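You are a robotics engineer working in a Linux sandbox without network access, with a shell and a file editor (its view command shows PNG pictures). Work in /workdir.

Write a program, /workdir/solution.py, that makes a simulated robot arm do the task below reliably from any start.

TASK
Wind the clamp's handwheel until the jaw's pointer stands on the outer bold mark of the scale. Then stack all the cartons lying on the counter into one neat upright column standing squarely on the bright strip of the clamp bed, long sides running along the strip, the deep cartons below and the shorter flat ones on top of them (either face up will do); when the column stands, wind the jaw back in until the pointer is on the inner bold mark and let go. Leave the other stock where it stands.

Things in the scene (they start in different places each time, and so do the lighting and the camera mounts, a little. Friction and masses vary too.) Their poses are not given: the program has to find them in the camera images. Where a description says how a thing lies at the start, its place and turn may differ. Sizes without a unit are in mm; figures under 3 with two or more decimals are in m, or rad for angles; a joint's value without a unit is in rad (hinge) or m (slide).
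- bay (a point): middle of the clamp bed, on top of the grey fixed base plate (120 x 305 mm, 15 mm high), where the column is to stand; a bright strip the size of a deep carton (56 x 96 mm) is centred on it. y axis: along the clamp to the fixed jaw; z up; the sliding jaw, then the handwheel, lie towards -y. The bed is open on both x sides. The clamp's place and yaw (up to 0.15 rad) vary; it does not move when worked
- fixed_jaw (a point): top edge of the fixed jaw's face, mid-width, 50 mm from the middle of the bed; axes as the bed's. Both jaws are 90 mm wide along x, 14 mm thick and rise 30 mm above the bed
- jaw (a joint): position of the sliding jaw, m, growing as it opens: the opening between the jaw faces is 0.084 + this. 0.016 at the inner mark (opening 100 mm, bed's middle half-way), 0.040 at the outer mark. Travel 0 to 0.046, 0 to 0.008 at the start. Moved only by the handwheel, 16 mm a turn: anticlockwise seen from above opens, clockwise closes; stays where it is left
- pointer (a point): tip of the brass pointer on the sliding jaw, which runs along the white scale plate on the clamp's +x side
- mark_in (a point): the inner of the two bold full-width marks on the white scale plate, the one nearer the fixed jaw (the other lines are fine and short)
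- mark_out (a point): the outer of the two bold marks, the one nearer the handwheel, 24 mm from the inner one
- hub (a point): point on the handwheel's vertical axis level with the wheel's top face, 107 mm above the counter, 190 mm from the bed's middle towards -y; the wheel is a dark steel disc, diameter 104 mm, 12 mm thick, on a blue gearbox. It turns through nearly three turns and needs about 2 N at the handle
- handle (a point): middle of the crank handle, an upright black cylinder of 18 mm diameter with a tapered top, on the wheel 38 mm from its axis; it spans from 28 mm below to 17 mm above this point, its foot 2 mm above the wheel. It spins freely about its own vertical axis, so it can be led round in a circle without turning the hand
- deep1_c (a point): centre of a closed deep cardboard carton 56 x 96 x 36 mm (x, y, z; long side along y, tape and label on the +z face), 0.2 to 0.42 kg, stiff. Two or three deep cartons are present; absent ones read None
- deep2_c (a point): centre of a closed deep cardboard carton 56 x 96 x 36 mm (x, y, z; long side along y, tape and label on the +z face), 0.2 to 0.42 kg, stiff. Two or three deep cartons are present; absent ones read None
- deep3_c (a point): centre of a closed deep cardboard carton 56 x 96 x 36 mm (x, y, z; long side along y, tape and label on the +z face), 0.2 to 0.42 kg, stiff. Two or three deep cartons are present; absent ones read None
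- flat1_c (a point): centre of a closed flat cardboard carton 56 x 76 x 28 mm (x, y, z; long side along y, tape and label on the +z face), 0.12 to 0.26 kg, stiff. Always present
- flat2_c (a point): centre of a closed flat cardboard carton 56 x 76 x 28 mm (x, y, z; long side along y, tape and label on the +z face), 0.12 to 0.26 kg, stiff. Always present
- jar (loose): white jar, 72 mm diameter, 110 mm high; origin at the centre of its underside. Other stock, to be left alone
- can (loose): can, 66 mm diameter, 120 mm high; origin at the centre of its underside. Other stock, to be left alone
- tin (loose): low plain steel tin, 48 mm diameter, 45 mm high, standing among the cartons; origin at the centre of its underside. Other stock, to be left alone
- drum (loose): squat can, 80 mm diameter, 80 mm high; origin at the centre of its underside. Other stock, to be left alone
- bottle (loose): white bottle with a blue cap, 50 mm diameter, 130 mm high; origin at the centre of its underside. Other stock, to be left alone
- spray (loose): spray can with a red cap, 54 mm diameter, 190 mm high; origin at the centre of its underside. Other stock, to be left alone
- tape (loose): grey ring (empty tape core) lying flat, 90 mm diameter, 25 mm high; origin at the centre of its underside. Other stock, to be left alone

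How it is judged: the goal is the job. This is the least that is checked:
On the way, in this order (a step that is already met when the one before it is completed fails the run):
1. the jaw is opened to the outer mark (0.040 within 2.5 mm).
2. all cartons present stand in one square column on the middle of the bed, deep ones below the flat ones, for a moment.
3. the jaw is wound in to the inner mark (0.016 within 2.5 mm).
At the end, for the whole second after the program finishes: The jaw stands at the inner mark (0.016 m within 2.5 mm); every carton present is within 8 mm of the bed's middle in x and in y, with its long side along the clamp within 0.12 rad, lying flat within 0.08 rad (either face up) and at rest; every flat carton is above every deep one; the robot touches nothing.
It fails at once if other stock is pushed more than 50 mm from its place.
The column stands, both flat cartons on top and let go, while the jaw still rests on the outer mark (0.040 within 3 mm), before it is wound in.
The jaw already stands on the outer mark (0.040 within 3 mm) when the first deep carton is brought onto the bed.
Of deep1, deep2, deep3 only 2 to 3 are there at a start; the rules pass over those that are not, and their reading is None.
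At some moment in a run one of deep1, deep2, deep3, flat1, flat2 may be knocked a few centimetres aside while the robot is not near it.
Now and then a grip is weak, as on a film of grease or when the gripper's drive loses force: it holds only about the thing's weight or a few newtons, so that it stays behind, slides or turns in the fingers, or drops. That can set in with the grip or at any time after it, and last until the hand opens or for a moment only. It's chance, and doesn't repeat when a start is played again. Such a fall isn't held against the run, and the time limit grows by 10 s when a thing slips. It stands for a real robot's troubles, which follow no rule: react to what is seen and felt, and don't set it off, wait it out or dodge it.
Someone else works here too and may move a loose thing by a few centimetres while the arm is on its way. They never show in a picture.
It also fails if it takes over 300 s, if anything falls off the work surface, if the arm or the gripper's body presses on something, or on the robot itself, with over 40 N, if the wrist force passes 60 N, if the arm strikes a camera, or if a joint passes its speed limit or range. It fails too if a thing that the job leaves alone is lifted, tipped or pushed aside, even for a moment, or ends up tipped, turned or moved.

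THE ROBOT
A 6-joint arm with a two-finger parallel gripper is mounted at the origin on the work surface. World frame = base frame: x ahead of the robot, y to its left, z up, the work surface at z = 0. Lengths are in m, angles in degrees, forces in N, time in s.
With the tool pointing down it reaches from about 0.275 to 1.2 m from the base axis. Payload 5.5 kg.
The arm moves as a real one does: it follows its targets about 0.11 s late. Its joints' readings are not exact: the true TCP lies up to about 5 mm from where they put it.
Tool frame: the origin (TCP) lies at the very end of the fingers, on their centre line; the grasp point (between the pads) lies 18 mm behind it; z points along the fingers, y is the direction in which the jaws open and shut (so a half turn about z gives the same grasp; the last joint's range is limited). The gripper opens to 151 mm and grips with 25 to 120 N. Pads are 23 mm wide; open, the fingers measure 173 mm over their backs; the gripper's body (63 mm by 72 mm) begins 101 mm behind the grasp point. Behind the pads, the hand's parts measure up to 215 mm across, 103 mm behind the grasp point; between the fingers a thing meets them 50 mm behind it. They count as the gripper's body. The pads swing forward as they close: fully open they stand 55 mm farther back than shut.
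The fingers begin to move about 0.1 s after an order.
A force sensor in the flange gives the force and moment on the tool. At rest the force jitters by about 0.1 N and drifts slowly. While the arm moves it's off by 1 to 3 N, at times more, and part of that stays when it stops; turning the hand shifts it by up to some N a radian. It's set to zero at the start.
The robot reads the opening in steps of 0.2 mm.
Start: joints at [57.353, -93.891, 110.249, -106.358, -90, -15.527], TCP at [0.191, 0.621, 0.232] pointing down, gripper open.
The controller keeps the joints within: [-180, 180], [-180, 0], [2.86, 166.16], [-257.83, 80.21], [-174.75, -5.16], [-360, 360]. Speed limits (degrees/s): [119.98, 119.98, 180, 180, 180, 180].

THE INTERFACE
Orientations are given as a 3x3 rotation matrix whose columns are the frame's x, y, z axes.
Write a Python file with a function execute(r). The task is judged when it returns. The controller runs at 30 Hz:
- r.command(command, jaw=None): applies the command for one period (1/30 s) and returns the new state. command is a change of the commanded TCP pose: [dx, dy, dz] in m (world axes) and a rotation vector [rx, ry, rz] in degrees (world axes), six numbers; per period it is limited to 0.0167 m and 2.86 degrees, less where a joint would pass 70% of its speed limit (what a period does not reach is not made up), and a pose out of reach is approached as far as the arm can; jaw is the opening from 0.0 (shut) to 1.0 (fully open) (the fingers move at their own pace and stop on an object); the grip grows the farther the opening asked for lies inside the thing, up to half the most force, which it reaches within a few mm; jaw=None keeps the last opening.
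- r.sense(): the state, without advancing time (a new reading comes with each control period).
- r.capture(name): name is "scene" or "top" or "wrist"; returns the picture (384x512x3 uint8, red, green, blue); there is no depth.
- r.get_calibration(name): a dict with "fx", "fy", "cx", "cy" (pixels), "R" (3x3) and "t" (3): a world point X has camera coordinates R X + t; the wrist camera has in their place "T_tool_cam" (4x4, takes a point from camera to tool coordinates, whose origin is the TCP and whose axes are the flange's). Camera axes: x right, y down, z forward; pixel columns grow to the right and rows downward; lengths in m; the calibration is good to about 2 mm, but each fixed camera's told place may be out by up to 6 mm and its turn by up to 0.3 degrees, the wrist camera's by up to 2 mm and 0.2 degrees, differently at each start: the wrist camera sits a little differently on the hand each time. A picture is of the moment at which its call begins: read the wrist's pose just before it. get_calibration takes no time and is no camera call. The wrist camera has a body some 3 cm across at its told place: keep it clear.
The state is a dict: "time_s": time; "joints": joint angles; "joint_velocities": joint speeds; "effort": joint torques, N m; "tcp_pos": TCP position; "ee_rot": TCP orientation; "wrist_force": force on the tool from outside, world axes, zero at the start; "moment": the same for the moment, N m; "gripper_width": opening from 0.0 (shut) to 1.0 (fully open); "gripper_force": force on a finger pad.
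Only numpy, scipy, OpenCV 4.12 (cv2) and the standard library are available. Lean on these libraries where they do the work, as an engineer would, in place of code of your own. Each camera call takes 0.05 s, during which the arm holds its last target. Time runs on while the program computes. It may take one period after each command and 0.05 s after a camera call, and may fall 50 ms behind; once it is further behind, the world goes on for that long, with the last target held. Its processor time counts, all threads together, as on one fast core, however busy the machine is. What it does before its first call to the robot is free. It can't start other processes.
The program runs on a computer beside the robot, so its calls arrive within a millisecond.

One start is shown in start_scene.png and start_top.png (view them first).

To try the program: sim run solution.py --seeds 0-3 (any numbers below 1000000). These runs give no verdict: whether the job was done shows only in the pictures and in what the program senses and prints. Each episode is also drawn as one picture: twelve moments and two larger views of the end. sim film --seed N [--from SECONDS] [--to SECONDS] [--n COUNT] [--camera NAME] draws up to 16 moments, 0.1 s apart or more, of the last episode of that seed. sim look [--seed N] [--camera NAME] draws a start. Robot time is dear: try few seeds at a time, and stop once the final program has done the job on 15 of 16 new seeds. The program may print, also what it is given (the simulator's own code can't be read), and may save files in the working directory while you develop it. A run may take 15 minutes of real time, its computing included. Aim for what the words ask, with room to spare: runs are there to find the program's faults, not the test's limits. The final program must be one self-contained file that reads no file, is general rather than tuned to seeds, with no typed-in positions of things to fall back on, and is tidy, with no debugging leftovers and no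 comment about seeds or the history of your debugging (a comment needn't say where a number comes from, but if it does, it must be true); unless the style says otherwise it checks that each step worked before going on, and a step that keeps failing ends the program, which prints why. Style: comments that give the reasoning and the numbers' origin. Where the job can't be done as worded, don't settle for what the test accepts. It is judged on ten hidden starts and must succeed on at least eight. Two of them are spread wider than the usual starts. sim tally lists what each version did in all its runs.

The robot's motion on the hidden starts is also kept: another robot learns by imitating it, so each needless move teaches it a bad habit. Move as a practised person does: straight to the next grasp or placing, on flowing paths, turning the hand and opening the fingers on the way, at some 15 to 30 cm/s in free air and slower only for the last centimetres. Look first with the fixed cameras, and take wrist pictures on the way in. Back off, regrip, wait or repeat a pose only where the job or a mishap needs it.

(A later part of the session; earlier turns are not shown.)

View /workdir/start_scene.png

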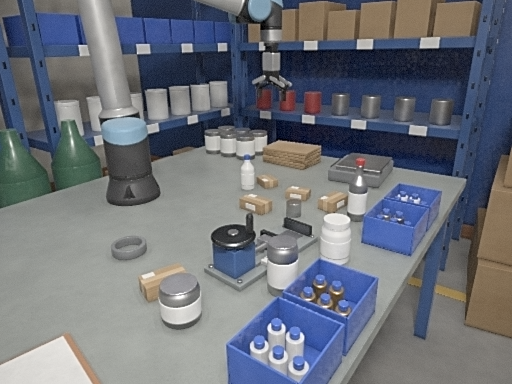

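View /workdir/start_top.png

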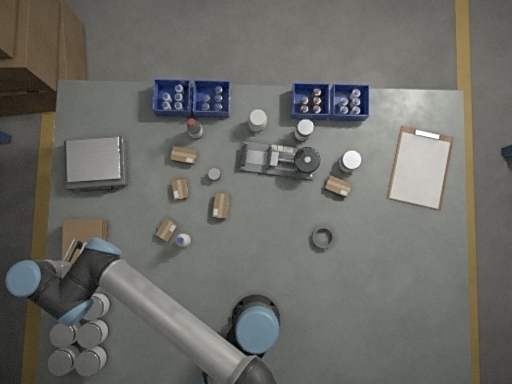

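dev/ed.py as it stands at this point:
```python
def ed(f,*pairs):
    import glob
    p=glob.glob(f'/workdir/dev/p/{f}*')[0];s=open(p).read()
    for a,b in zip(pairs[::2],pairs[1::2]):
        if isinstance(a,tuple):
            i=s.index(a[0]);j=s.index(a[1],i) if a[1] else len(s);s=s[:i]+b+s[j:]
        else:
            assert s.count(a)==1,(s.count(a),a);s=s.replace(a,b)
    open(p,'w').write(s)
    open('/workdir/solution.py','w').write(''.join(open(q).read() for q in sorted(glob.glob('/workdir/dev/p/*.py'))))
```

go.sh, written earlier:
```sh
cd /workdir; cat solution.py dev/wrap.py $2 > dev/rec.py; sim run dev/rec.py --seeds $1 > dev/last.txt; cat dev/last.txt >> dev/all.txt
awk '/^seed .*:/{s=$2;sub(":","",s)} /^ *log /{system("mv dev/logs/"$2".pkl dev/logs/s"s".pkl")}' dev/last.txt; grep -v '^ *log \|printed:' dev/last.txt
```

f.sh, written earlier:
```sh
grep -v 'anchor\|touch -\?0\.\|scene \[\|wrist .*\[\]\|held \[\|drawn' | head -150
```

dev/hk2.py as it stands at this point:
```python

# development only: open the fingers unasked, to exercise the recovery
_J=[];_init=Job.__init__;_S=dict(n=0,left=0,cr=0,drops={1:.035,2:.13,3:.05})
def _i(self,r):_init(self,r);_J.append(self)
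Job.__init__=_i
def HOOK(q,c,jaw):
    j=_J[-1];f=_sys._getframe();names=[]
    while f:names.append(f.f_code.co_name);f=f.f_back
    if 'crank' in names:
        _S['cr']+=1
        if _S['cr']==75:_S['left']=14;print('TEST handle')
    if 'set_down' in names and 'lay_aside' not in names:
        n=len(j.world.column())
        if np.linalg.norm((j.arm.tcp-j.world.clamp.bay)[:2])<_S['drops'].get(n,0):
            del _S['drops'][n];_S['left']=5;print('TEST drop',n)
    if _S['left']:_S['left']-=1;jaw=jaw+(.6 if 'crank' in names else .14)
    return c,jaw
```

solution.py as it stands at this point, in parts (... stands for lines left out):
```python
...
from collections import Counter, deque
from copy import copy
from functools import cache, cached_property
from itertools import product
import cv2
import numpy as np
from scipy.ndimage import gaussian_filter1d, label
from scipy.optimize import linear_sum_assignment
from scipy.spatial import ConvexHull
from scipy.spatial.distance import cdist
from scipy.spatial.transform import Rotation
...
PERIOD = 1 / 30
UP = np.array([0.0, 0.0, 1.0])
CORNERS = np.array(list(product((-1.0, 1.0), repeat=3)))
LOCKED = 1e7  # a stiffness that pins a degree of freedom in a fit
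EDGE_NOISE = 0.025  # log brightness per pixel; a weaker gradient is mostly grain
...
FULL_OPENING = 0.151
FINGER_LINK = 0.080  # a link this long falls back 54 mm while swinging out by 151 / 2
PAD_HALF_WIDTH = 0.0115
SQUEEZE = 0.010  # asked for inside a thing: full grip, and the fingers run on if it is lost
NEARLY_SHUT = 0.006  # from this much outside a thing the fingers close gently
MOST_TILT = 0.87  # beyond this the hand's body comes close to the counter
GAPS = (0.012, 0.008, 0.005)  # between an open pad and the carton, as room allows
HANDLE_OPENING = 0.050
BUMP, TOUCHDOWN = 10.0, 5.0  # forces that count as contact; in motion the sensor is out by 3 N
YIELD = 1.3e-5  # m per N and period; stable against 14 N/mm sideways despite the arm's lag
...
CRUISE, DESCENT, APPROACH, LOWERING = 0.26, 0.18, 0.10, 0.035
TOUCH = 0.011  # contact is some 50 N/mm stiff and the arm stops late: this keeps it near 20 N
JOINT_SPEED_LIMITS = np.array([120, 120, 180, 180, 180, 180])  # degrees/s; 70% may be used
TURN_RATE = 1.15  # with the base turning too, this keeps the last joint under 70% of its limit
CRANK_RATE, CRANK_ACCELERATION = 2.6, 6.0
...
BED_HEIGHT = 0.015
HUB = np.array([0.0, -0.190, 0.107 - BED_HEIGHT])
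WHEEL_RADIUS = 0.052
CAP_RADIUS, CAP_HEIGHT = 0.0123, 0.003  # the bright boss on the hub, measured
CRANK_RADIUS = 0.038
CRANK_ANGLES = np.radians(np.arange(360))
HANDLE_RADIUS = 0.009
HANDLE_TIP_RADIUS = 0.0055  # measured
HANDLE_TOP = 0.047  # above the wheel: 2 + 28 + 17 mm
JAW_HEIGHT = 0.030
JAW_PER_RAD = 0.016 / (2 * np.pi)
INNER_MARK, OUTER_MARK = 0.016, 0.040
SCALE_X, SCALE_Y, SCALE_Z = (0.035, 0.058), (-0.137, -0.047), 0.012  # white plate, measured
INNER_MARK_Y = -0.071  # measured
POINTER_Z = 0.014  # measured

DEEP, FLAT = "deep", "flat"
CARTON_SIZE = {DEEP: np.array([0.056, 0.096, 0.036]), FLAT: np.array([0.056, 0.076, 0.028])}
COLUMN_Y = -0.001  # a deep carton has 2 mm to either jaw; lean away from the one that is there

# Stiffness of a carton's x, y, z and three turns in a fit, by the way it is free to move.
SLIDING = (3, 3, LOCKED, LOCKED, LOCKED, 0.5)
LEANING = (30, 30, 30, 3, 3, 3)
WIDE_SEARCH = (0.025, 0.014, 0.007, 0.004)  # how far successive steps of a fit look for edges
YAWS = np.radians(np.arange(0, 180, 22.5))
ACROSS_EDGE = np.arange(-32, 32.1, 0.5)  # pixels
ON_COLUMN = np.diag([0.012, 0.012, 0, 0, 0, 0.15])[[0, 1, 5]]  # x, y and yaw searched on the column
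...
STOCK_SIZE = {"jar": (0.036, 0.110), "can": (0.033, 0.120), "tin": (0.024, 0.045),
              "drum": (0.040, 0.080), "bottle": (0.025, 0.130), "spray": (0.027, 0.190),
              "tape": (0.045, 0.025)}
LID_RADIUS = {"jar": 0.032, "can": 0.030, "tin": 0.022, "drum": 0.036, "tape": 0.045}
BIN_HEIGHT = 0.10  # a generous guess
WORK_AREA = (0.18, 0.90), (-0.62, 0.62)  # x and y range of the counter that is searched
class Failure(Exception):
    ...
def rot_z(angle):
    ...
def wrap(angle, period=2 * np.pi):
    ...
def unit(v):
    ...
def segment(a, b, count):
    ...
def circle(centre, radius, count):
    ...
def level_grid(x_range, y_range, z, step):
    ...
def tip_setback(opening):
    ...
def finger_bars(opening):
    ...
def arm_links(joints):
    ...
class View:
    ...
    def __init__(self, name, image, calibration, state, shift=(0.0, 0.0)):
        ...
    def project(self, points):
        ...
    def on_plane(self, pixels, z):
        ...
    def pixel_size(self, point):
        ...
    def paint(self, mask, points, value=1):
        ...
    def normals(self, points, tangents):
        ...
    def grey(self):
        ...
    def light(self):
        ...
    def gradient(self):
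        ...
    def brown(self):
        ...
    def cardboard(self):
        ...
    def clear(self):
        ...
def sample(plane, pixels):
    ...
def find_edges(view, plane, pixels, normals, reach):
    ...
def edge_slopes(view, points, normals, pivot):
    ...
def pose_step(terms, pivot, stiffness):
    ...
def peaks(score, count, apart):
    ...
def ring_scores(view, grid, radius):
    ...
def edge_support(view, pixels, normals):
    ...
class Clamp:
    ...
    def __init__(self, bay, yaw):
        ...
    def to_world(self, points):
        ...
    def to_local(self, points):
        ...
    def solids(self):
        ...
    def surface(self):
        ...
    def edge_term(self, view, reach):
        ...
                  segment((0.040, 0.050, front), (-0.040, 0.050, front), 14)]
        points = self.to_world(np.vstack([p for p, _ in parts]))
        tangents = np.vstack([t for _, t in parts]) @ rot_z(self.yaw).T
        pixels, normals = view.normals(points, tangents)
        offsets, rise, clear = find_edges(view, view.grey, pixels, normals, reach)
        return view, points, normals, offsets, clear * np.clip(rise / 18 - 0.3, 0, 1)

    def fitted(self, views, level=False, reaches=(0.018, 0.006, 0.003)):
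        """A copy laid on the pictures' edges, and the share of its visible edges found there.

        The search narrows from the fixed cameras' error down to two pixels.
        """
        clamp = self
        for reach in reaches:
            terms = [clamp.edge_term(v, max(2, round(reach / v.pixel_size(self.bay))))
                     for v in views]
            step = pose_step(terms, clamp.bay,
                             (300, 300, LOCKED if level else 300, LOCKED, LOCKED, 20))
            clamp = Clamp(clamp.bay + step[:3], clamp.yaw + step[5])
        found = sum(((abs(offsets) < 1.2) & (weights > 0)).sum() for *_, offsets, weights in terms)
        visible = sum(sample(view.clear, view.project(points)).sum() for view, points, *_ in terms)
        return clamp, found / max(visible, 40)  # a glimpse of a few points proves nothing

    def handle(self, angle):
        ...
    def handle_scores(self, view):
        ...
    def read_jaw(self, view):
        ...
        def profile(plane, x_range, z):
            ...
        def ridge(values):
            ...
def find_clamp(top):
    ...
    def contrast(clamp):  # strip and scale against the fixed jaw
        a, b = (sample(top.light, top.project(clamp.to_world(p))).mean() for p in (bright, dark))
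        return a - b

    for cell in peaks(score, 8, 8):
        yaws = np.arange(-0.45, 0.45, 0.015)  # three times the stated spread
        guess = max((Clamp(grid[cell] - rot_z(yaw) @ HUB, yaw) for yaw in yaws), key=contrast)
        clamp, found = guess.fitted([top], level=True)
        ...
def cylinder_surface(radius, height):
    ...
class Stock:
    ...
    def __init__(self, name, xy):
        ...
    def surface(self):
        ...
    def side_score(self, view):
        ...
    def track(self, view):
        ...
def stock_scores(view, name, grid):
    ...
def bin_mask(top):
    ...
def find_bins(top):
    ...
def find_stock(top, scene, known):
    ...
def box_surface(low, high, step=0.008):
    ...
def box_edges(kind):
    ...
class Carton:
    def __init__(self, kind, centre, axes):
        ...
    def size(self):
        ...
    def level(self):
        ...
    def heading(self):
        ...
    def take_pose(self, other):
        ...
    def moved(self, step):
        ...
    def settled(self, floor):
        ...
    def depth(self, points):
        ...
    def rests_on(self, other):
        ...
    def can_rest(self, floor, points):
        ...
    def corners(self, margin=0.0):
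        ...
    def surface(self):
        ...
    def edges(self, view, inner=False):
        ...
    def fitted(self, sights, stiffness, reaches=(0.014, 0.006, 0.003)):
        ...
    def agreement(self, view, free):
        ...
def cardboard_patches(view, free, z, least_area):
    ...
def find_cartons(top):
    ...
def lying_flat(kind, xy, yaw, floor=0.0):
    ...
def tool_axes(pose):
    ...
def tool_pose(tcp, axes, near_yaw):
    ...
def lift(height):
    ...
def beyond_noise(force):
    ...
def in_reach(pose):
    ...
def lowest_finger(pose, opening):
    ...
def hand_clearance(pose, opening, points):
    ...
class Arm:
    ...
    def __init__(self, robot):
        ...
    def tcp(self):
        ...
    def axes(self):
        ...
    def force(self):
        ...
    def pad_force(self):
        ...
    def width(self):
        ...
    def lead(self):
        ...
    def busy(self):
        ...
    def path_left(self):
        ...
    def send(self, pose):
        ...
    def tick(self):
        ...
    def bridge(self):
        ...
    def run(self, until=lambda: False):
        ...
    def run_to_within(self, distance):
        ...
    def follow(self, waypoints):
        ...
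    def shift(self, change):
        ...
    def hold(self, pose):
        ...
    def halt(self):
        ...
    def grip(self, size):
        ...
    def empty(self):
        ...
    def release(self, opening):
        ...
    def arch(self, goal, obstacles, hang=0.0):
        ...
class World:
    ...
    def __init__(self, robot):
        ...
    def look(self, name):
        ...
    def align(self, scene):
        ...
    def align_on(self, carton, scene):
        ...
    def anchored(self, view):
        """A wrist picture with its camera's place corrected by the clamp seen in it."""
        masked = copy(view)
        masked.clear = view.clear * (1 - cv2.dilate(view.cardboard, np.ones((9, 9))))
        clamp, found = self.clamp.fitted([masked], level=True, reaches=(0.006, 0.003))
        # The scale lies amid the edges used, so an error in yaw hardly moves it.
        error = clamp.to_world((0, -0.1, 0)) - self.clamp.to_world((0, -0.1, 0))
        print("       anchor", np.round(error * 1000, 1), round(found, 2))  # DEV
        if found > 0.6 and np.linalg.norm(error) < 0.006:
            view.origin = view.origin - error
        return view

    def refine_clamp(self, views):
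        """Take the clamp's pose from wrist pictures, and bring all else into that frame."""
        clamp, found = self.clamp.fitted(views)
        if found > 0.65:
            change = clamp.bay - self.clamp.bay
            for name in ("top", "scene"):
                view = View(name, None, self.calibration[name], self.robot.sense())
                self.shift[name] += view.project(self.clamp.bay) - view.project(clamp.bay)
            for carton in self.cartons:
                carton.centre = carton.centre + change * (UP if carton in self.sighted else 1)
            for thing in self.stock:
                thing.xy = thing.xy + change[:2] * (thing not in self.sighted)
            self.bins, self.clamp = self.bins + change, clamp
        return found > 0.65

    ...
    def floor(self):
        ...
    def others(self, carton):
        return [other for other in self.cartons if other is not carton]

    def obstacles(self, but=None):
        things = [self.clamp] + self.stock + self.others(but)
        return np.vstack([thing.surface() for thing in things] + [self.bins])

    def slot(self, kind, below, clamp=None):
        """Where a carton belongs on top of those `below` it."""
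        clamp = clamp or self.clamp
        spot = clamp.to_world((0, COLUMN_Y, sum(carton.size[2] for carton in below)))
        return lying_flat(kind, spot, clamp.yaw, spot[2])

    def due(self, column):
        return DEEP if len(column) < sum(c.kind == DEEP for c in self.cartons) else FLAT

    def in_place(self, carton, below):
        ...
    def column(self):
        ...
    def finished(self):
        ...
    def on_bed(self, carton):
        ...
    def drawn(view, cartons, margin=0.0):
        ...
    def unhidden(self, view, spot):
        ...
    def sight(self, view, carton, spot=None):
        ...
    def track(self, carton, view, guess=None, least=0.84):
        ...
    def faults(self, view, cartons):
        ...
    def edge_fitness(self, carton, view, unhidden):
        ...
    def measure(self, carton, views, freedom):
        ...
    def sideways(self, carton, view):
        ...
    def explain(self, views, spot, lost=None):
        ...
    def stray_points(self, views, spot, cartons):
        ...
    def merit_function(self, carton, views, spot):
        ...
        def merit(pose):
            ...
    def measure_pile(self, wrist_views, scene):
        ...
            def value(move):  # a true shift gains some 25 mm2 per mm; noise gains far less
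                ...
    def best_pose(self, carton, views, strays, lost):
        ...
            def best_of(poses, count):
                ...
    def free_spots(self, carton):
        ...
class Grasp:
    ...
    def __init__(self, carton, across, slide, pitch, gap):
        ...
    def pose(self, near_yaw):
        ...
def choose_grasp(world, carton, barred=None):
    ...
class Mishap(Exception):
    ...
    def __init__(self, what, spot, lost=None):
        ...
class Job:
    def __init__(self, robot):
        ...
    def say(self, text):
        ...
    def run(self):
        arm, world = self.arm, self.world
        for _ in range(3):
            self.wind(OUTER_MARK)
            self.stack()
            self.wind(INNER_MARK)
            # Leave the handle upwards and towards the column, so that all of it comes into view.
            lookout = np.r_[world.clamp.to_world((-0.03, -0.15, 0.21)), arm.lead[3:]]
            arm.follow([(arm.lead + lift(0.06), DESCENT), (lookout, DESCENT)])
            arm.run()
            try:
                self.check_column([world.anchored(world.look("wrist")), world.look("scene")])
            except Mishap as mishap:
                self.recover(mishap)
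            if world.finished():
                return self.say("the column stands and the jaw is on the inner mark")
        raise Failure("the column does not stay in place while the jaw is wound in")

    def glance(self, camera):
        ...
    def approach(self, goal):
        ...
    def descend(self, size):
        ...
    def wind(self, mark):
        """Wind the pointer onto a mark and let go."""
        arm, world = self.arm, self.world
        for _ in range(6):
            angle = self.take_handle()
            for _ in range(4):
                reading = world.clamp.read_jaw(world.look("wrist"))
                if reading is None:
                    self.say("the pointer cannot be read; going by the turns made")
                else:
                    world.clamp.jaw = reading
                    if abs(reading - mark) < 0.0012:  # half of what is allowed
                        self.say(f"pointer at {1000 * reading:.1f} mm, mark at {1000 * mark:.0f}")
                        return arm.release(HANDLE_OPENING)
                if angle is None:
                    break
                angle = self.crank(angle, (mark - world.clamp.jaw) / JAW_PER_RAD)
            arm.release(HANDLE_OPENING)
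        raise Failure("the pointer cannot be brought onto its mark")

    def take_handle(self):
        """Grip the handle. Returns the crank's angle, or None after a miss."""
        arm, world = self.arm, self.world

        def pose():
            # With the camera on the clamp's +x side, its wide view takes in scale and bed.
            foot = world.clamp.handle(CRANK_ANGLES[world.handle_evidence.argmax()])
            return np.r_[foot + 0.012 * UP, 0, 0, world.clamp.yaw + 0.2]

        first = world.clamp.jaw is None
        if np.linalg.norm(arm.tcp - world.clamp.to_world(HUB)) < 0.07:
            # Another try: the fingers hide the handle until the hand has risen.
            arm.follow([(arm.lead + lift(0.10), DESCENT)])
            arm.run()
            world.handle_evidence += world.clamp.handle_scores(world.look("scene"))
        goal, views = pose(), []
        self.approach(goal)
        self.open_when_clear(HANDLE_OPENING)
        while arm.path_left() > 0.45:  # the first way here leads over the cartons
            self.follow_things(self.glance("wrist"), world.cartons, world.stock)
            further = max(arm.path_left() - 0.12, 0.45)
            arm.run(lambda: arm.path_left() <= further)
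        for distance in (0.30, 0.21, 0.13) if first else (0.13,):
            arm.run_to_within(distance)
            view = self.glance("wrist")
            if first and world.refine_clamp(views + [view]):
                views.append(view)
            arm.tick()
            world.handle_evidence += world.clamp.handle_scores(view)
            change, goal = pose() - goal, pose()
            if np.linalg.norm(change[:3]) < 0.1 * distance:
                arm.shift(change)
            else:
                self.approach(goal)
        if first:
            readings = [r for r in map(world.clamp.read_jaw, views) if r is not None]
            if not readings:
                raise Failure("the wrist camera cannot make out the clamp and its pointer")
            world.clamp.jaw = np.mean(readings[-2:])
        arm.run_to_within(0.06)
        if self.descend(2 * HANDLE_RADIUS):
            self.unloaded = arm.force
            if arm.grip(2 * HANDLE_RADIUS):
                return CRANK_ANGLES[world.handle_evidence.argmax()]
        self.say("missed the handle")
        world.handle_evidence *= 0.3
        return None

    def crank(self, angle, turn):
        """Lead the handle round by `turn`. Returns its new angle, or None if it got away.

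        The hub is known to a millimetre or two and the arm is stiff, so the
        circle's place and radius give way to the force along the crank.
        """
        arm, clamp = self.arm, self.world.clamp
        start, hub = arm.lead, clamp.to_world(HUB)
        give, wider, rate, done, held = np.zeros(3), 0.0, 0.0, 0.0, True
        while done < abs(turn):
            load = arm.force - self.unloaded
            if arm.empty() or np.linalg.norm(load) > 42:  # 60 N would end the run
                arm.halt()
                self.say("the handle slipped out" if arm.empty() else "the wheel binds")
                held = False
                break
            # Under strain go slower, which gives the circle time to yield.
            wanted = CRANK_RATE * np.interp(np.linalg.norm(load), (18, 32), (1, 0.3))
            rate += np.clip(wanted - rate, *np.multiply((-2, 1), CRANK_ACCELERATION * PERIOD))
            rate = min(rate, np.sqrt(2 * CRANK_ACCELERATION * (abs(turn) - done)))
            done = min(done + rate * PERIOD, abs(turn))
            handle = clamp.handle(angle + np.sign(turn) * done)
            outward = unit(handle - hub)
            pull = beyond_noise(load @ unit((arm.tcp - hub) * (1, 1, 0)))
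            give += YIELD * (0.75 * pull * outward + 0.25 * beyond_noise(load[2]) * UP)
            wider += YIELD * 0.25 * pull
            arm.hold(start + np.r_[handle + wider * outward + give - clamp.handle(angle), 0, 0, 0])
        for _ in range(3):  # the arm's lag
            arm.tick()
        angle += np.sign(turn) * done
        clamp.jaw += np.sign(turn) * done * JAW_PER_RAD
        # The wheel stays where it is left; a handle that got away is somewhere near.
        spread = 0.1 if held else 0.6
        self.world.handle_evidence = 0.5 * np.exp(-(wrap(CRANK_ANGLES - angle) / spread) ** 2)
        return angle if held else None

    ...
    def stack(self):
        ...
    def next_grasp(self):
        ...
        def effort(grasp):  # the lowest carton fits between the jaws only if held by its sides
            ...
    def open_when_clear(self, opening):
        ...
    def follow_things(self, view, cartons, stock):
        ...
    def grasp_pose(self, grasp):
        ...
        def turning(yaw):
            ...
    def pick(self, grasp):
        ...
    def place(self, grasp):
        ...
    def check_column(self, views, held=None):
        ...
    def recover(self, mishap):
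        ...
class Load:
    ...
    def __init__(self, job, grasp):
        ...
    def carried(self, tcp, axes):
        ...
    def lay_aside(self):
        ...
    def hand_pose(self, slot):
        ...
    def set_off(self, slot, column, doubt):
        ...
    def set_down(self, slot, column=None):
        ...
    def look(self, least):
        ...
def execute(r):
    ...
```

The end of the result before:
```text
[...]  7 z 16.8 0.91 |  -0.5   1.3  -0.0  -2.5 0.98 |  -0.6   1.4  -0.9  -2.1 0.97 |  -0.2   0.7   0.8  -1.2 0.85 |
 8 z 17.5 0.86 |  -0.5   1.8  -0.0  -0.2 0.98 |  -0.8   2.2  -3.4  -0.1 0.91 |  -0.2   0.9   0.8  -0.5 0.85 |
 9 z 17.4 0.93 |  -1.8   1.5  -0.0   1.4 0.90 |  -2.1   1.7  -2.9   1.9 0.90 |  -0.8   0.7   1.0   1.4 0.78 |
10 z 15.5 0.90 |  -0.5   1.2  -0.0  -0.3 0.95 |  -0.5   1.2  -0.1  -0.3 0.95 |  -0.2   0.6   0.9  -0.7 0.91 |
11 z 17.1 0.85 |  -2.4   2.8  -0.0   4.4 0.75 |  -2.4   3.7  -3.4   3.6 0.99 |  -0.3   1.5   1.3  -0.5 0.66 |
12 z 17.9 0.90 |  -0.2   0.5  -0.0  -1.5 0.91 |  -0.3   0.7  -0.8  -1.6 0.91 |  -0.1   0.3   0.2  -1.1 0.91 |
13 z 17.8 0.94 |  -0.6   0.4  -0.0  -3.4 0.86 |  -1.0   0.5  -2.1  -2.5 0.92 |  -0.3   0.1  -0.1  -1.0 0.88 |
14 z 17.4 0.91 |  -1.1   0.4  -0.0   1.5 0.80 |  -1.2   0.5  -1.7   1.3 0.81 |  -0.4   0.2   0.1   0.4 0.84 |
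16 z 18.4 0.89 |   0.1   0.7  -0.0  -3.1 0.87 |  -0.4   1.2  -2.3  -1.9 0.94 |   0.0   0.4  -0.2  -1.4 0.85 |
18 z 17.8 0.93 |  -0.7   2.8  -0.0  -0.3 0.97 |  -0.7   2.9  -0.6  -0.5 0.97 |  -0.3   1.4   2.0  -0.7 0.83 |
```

```bash
cd /workdir/dev; python3 - <<'E'
from ed import ed
ed('70', ('''        arm, world = self.arm, self.world
        for _ in range(6):
            angle = self.take_handle()''','''    def take_handle'''),
'''        arm, world, clamp = self.arm, self.world, self.world.clamp
        first, stills = clamp.jaw is None, []
        for _ in range(6):
            angle = self.take_handle()
            for _ in range(5):
                stills.append(world.look("wrist"))
                reading = clamp.read_jaw(stills[-1])
                if reading is not None:
                    clamp.jaw = reading
                elif angle is None:
                    break
                else:
                    self.say("the pointer cannot be read from here; going by the turns made")
                if clamp.jaw is not None and abs(clamp.jaw - mark) < 0.0012:  # half the tolerance
                    self.say(f"pointer at {1000 * clamp.jaw:.1f} mm, mark at {1000 * mark:.0f}")
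                    arm.opening = HANDLE_OPENING
                    arm.tick()
                    if first:  # pictures taken in motion are blurred, and out by up to 3 mm
                        world.refine_clamp([stills[0], stills[-1]], (0.006, 0.003, 0.003))
                    return arm.release(HANDLE_OPENING)
                if angle is None:
                    break
                # The jaw starts nearly shut, so there is room for a quarter turn to another view.
                turn = np.pi / 2 if clamp.jaw is None else (mark - clamp.jaw) / JAW_PER_RAD
                angle = self.crank(angle, turn)
            arm.release(HANDLE_OPENING)
        raise Failure("the pointer cannot be brought onto its mark")

''',
('''        if first:
            readings''','''        arm.run_to_within(0.06)'''),'',
'world.refine_clamp(views + [view]):','world.refine_clamp(views + [view], CLAMP_SEARCH):',
'''        clamp.jaw += np.sign(turn) * done * JAW_PER_RAD
''','''        if clamp.jaw is not None:
            clamp.jaw += np.sign(turn) * done * JAW_PER_RAD
''')
ed('60','def refine_clamp(self, views):','def refine_clamp(self, views, reaches):',
'''self.clamp.fitted(views)
        if found > 0.65:''','''self.clamp.fitted(views, reaches)
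        if found > 0.5:''',
'''            self.bins, self.clamp = self.bins + change, clamp
        return found > 0.65''','''            self.bins = self.bins + change
            self.clamp.bay, self.clamp.yaw = clamp.bay, clamp.yaw
        return found > 0.5''',
'fitted([masked], level=True, reaches=(0.006, 0.003))','fitted([masked], (0.006, 0.003), level=True)',
'''    def slot(self, kind, below, clamp=None):
        """Where a carton belongs on top of those `below` it."""
        clamp = clamp or self.clamp
        spot = clamp.to_world((0, COLUMN_Y, sum(carton.size[2] for carton in below)))
        return lying_flat(kind, spot, clamp.yaw, spot[2])''','''    def slot(self, kind, below):
        """Where a carton belongs on top of those `below` it."""
        spot = self.clamp.to_world((0, COLUMN_Y, sum(carton.size[2] for carton in below)))
        return lying_flat(kind, spot, self.clamp.yaw, spot[2])''')
ed('30',('    def fitted(self, views, level','        clamp = self\n'),'''    def fitted(self, views, reaches, level=False):
        """A copy laid on the pictures' edges, and the share of its visible edges found there.

        Each step looks for the edges within one of `reaches`; `level` keeps the height.
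        """
''','guess.fitted([top], level=True)','guess.fitted([top], CLAMP_SEARCH, level=True)')
ed('10','''POINTER_Z = 0.014  # measured
''','''POINTER_Z = 0.014  # measured
CLAMP_SEARCH = (0.018, 0.006, 0.003)  # from the fixed cameras' error down to about two pixels
''','COLUMN_Y = -0.001 ','COLUMN_Y = -0.0015 ')
E
sed -i "s/_S\['left'\]=5;/_S['left']=12;/; s/else .14)/else .2)/" hk2.py; cd ..; sh dev/go.sh 15,17 dev/hk2.py | sh dev/f.sh
```

```text
seed 15: stopped at 19.98 s: the force at the wrist passed 60 N (19.98 s, 0.16 s of it while the program computed)
  peaks (forces smoothed over 0.04 s; joint_speed as a share of its limit): {'wrist_N': 64.36, 'joint_speed': 0.32}
    TEST handle
       9.1 s  the handle slipped out
      12.0 s  missed the handle
      17.2 s  pointer at 39.8 mm, mark at 40
      19.2 s  the carton or its neighbours have moved; aiming anew
seed 17: ran (66.23 s, 0.38 s of it while the program computed)
  peaks (forces smoothed over 0.04 s; joint_speed as a share of its limit): {'wrist_N': 32.54, 'joint_speed': 0.5}; upsets: ['flat1 knocked at 44.2 s']
    TEST handle
       8.9 s  the handle slipped out
      15.9 s  pointer at 39.8 mm, mark at 40
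    TEST drop 1
           touch 3.9
      24.7 s  deep carton set on the column
    TEST drop 2
           touch 3.6
      31.0 s  deep carton set on the column
    TEST drop 3
           touch 3.4
      38.5 s  deep carton set on the column
      45.4 s  flat carton set on the column
      49.9 s  the carton slipped out of the fingers; looking again
      56.2 s  flat carton set on the column
      63.3 s  pointer at 16.2 mm, mark at 16
           wrist [ -0.1   1.5 150. ] [3.7 2.5 2.6 3.  0.4 0.8 0.3]
      64.7 s  the column stands and the jaw is on the inner mark
2 run
```

```bash
cd /workdir; python3 dev/show.py 15 8 20; cat dev/show.py; sim film --seed 15 --from 17.5 --to 20 --n 8
```

View /workdir/dev/m.png

View /workdir/dev/m2.png

```text
from u import load
import sys,pickle,cv2,numpy as np
cal,ev=load(sys.argv[1])
t0,t1=(float(sys.argv[2]),float(sys.argv[3])) if len(sys.argv)>2 else (0,1e3)
M=[e[1] for e in ev if e[0]=='m' and t0<=e[1]['time_s']<=t1];t=np.array([m['time_s'] for m in M]);g=lambda k:np.array([m[k] for m in M]).reshape(len(M),-1)
P=g('tcp_pos');v=np.linalg.norm(np.gradient(P,t,axis=0),axis=1)[:,None]
o=[]
for n,Y in (('F',g('wrist_force')),('z,speed',np.c_[P[:,2],v]),('width,grip',np.c_[g('gripper_width')*151,g('gripper_force')])):
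    a=np.full((300,1800,3),255,'u1');lo,hi=Y.min(),Y.max();X=(t-t[0])/(t[-1]-t[0])*1790
    for s in range(int(t[0])+1,int(t[-1])+1,1+int((t[-1]-t[0])/40)):
        x=int(np.interp(s,t,X));a[:,x]=220;cv2.putText(a,str(s),(x,295),0,.4,0)
    for y,c in zip(Y.T,[(0,0,255),(0,160,0),(255,0,0)]):cv2.polylines(a,[np.c_[X,280-(y-lo)/(hi-lo+1e-9)*265].astype('i4')],False,c,1,16)
    cv2.putText(a,f'{n} {lo:.3f}..{hi:.3f}',(5,14),0,.5,0);o.append(a)
cv2.imwrite('dev/m.png',np.vstack(o))
I=[]
for e in ev:
    if e[0]=='c' and t0<=e[3]['time_s']<=t1:
        a=e[1][...,::-1].copy()
        if e[2]!='wrist':a=cv2.resize(a[(70 if e[2]=='top' else 100):,110:][:216,:288],(512,384),interpolation=2)
        cv2.putText(a,'%.1f'%e[3]['time_s'],(5,20),0,.7,(0,255,255),2);I.append(a)
I=I[-12:];I+=[I[0]*0]*(-len(I)%4)
cv2.imwrite('dev/m2.png',np.vstack([np.hstack(I[i:i+4]) for i in range(0,len(I),4)]))
picture: /workdir/pics/part_4_15.png
```

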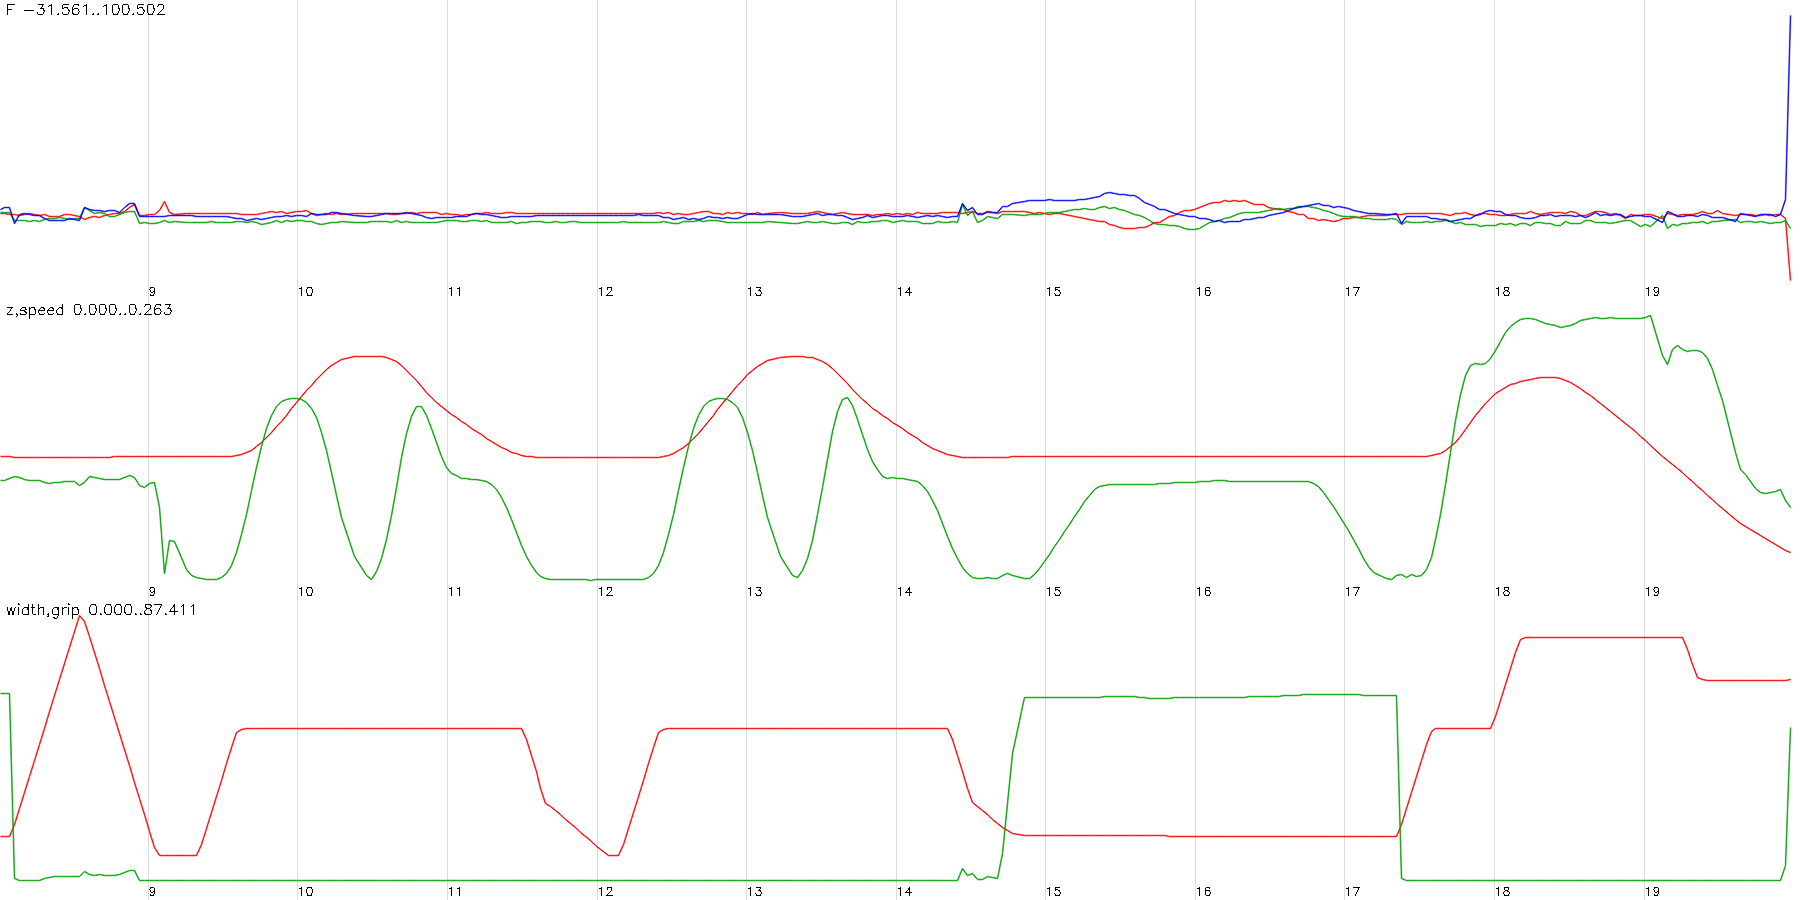

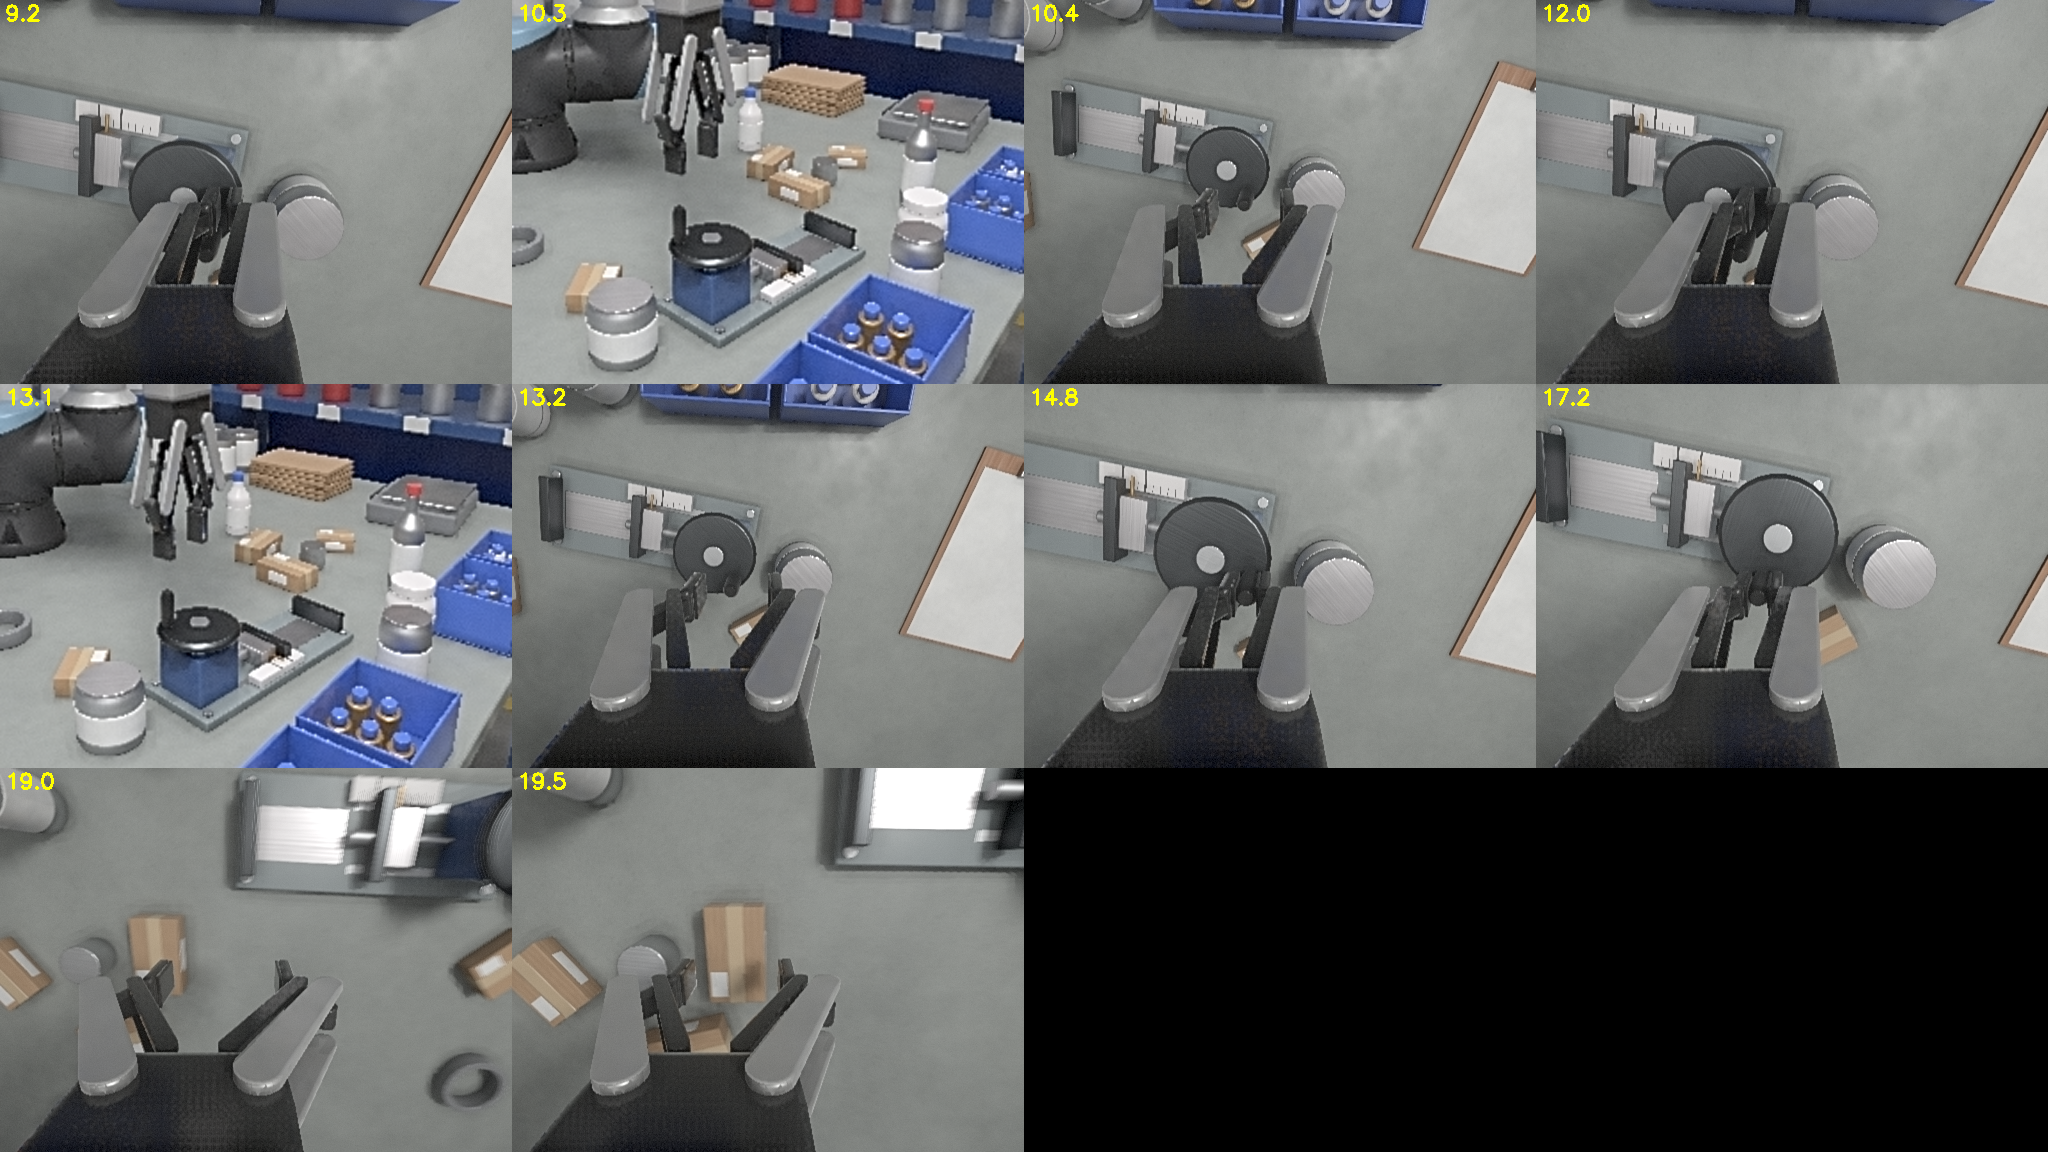

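```bash
cd /workdir; cat dev/replay.py; cat > dev/t10.py <<'E'
import sys;sys.path.insert(0,'dev')
from replay import *
f=Fake(15)
for e in f.ev:
    if e[0]=='m' and e[1]['time_s']>18.85: s=e[1];print('%.3f'%s['time_s'],np.round(np.array(s['tcp_pos'])*1e3,1),np.round(s['joint_velocities'],1),np.round(s['wrist_force']),np.round(s['moment'],1))
    if e[0]=='c' and e[3]['time_s']>18.85: print('cap',e[3]['time_s'],np.round(np.array(e[3]['tcp_pos'])*1e3,1))
E
python3 dev/t10.py
```

View /workdir/pics/part_4_15.png

```text
import os;os.environ['OPENBLAS_NUM_THREADS']='1'
import sys,pickle;sys.path[:0]=['.','dev']
from u import load
from copy import copy,deepcopy
import solution as S
from solution import *
np.set_printoptions(precision=4,suppress=True,linewidth=160)
class End(Exception):pass
class Fake:
    def __init__(s,sd,until=1e9):s.cal,s.ev=load(sd);s.i=0;s.until=until;s.t=0
    def get_calibration(s,n):return s.cal[n]
    def nx(s,k):
        if s.i>=len(s.ev) or s.ev[s.i][0]!=k: raise End(f'diverged at {s.t}')
        s.i+=1;x=s.ev[s.i-1][1]
        if k!='c':s.t=x['time_s']
        if s.t>s.until:raise End('until')
        return x
    def sense(s):return s.nx('s')
    def capture(s,n):return s.nx('c')
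    def command(s,c,j=None):return s.nx('m')
def replay(sd,until=1e9):
    f=Fake(sd,until);j=Job(f)
    try:j.run()
    except (End,Failure) as e:print(e)
    return j,f
def views(j,f):return [(e[3]['time_s'],View(e[2],e[1],f.cal[e[2]],e[3],j.world.shift[e[2]])) for e in f.ev if e[0]=='c']
def crop(v,cs,focus=None,N=384,card=False):
    P=v.project(np.vstack([c.corners() for c in (focus or cs)]));m=(P.min(0)+P.max(0))/2;k=N/(np.ptp(P,axis=0).max()*1.7);M=np.array([[k,0,N/2-k*m[0]],[0,k,N/2-k*m[1]]])
    a=cv2.warpAffine(v.image,M,(N,N),flags=2)
    if card:a[...,2]=cv2.warpAffine(v.cardboard*255,M,(N,N),flags=0)
    for c in cs:
        for q in c.edges(v,True)[1]:cv2.circle(a,tuple(((q-m)*k+N/2).round().astype(int).tolist()),1,(0,255,0),-1)
    return a[...,::-1]
def sheet(o,n,f='dev/m.png'):
    o=o+[o[0]*0]*(-len(o)%n);cv2.imwrite(f,np.vstack([np.hstack(o[i:i+n]) for i in range(0,len(o),n)]))
18.875 [565.4  19.9 155.4] [ 21.9   2.8  11.4 -14.1  -0.   29.2] [-1. -2. -1.] [ 0.1  0.  -0.1]
18.908 [564.2  27.4 151.2] [ 22.1   3.1  11.1 -14.4  -0.2  29.4] [ 1. -2.  0.] [ 0.1  0.  -0.1]
18.942 [563.   34.9 147. ] [ 22.2   3.7  11.  -14.8  -0.   29.4] [ 1. -3.  1.] [ 0.1  0.  -0.1]
18.975 [561.8  42.4 142.8] [ 22.4   4.3  10.7 -15.1  -0.1  29.3] [ 0. -5.  0.] [ 0.1  0.  -0.1]
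19.008 [560.7  49.8 138.5] [ 22.4   4.9  10.6 -15.4   0.3  29.4] [ 1. -4.  0.] [ 0.1  0.  -0.1]
19.042 [559.5  57.2 134. ] [ 22.7   5.5  10.5 -16.3   0.   29.7] [ 1. -5. -0.] [-0.   0.1 -0.1]
cap 19.0417 [559.5  57.2 134. ]
19.125 [556.3  76.1 122.4] [ 16.8   5.    8.3 -11.8  -0.1  21.7] [-1.  1. -3.] [ 0.7  0.3 -0.1]
19.158 [555.3  81.8 118.8] [ 19.2   6.1   7.3 -14.9  -0.4  25. ] [ 2. -6.  3.] [-0.4  0.  -0.1]
19.192 [554.6  88.2 115. ] [ 20.3   7.    8.4 -16.    0.   26.8] [ 1. -4.  2.] [ 0.1 -0.  -0.1]
19.225 [553.7  94.7 110.8] [ 20.    7.6   8.5 -15.8   0.1  26.1] [ 0. -4.  0.] [ 0.1  0.  -0.1]
19.258 [552.6 101.  106.5] [ 19.2   7.9   8.3 -16.1  -0.   25. ] [ 1. -3.  0.] [ 0.1  0.  -0.1]
19.292 [551.6 107.2 102.2] [ 19.2   8.4   8.  -16.2  -0.1  24.4] [ 1. -3.  0.] [ 0.1  0.  -0.1]
19.325 [550.7 113.3  97.8] [ 19.1   9.    7.9 -16.9   0.   23.2] [ 1. -3.  0.] [ 0.1  0.  -0.1]
19.358 [549.8 119.4  93.4] [ 19.1   9.5   7.8 -17.3  -0.1  21.9] [ 1. -3.  0.] [ 0.1  0.  -0.1]
19.392 [548.8 125.4  88.8] [ 18.8  10.1   7.6 -17.7  -0.1  19.9] [ 2. -3.  1.] [ 0.1  0.  -0.1]
19.425 [547.9 131.2  84.3] [ 18.   10.2   7.5 -17.7   0.   17.7] [ 1. -3.  1.] [ 0.2  0.  -0.1]
19.458 [547.  136.6  79.7] [ 16.4  10.4   7.5 -17.6  -0.1  14.9] [ 2. -2. -0.] [ 0.2  0.1 -0.1]
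19.492 [546.2 141.6  75.1] [ 14.6  10.4   6.9 -17.3  -0.1  11.9] [ 3. -2. -0.] [ 0.3  0.1 -0.1]
19.525 [545.6 145.8  70.7] [ 12.4  10.3   7.1 -17.3  -0.    9. ] [ 2. -2. -0.] [ 0.3  0.1 -0.1]
cap 19.525 [545.6 145.8  70.7]
19.608 [544.2 153.7  59.7] [  6.4   7.4   5.7 -11.8   0.1   4. ] [ 1. -1. -2.] [ 0.3  0.2 -0.1]
19.642 [543.8 155.5  56.5] [  5.3   7.8   4.9 -13.6  -0.1   2.8] [ 1. -3.  2.] [ 0.1  0.1 -0.1]
19.675 [543.8 156.9  53.2] [  3.6   7.9   5.5 -13.8   0.    1.7] [ 1. -2.  1.] [ 0.2  0.  -0.1]
19.708 [543.6 157.7  49.9] [  1.9   7.4   5.3 -12.7  -0.    0.3] [ 1. -3.  0.] [ 0.2  0.  -0.1]
19.742 [543.6 158.1  46.7] [  0.2   6.9   5.2 -11.9  -0.2  -0.6] [ 1. -3. -0.] [ 0.2  0.1 -0.1]
19.775 [543.6 158.   43.8] [ -0.5   6.4   4.8 -11.6  -0.1  -1.6] [ 1. -2.  1.] [ 0.1  0.  -0.1]
19.808 [543.7 157.7  40.9] [ -0.7   6.6   4.7 -11.4  -0.   -2.5] [ 1. -3.  1.] [ 0.1  0.  -0.1]
19.842 [543.9 157.4  38.1] [ -1.2   6.7   4.8 -11.4  -0.2  -3.1] [ 1. -3.  1.] [ 0.1  0.  -0.1]
19.875 [544.  157.   35.2] [ -1.1   6.8   4.9 -11.8   0.1  -3.5] [ 1. -3.  0.] [ 0.1  0.  -0.1]
19.908 [544.2 156.7  32.3] [ -1.2   7.1   4.8 -11.9  -0.1  -3.5] [ 1. -3.  1.] [ 0.1  0.  -0.1]
19.942 [544.3 156.3  29.3] [ -1.3   7.3   4.6 -12.4  -1.8  -3.5] [-1. -2.  9.] [-0.2  0.5 -0.1]
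19.975 [545.3 155.6  27.2] [ -0.9   5.    0.5 -12.4  -2.1  -2.7] [-32.  -6. 101.] [-4.4 13.  -1. ]
```

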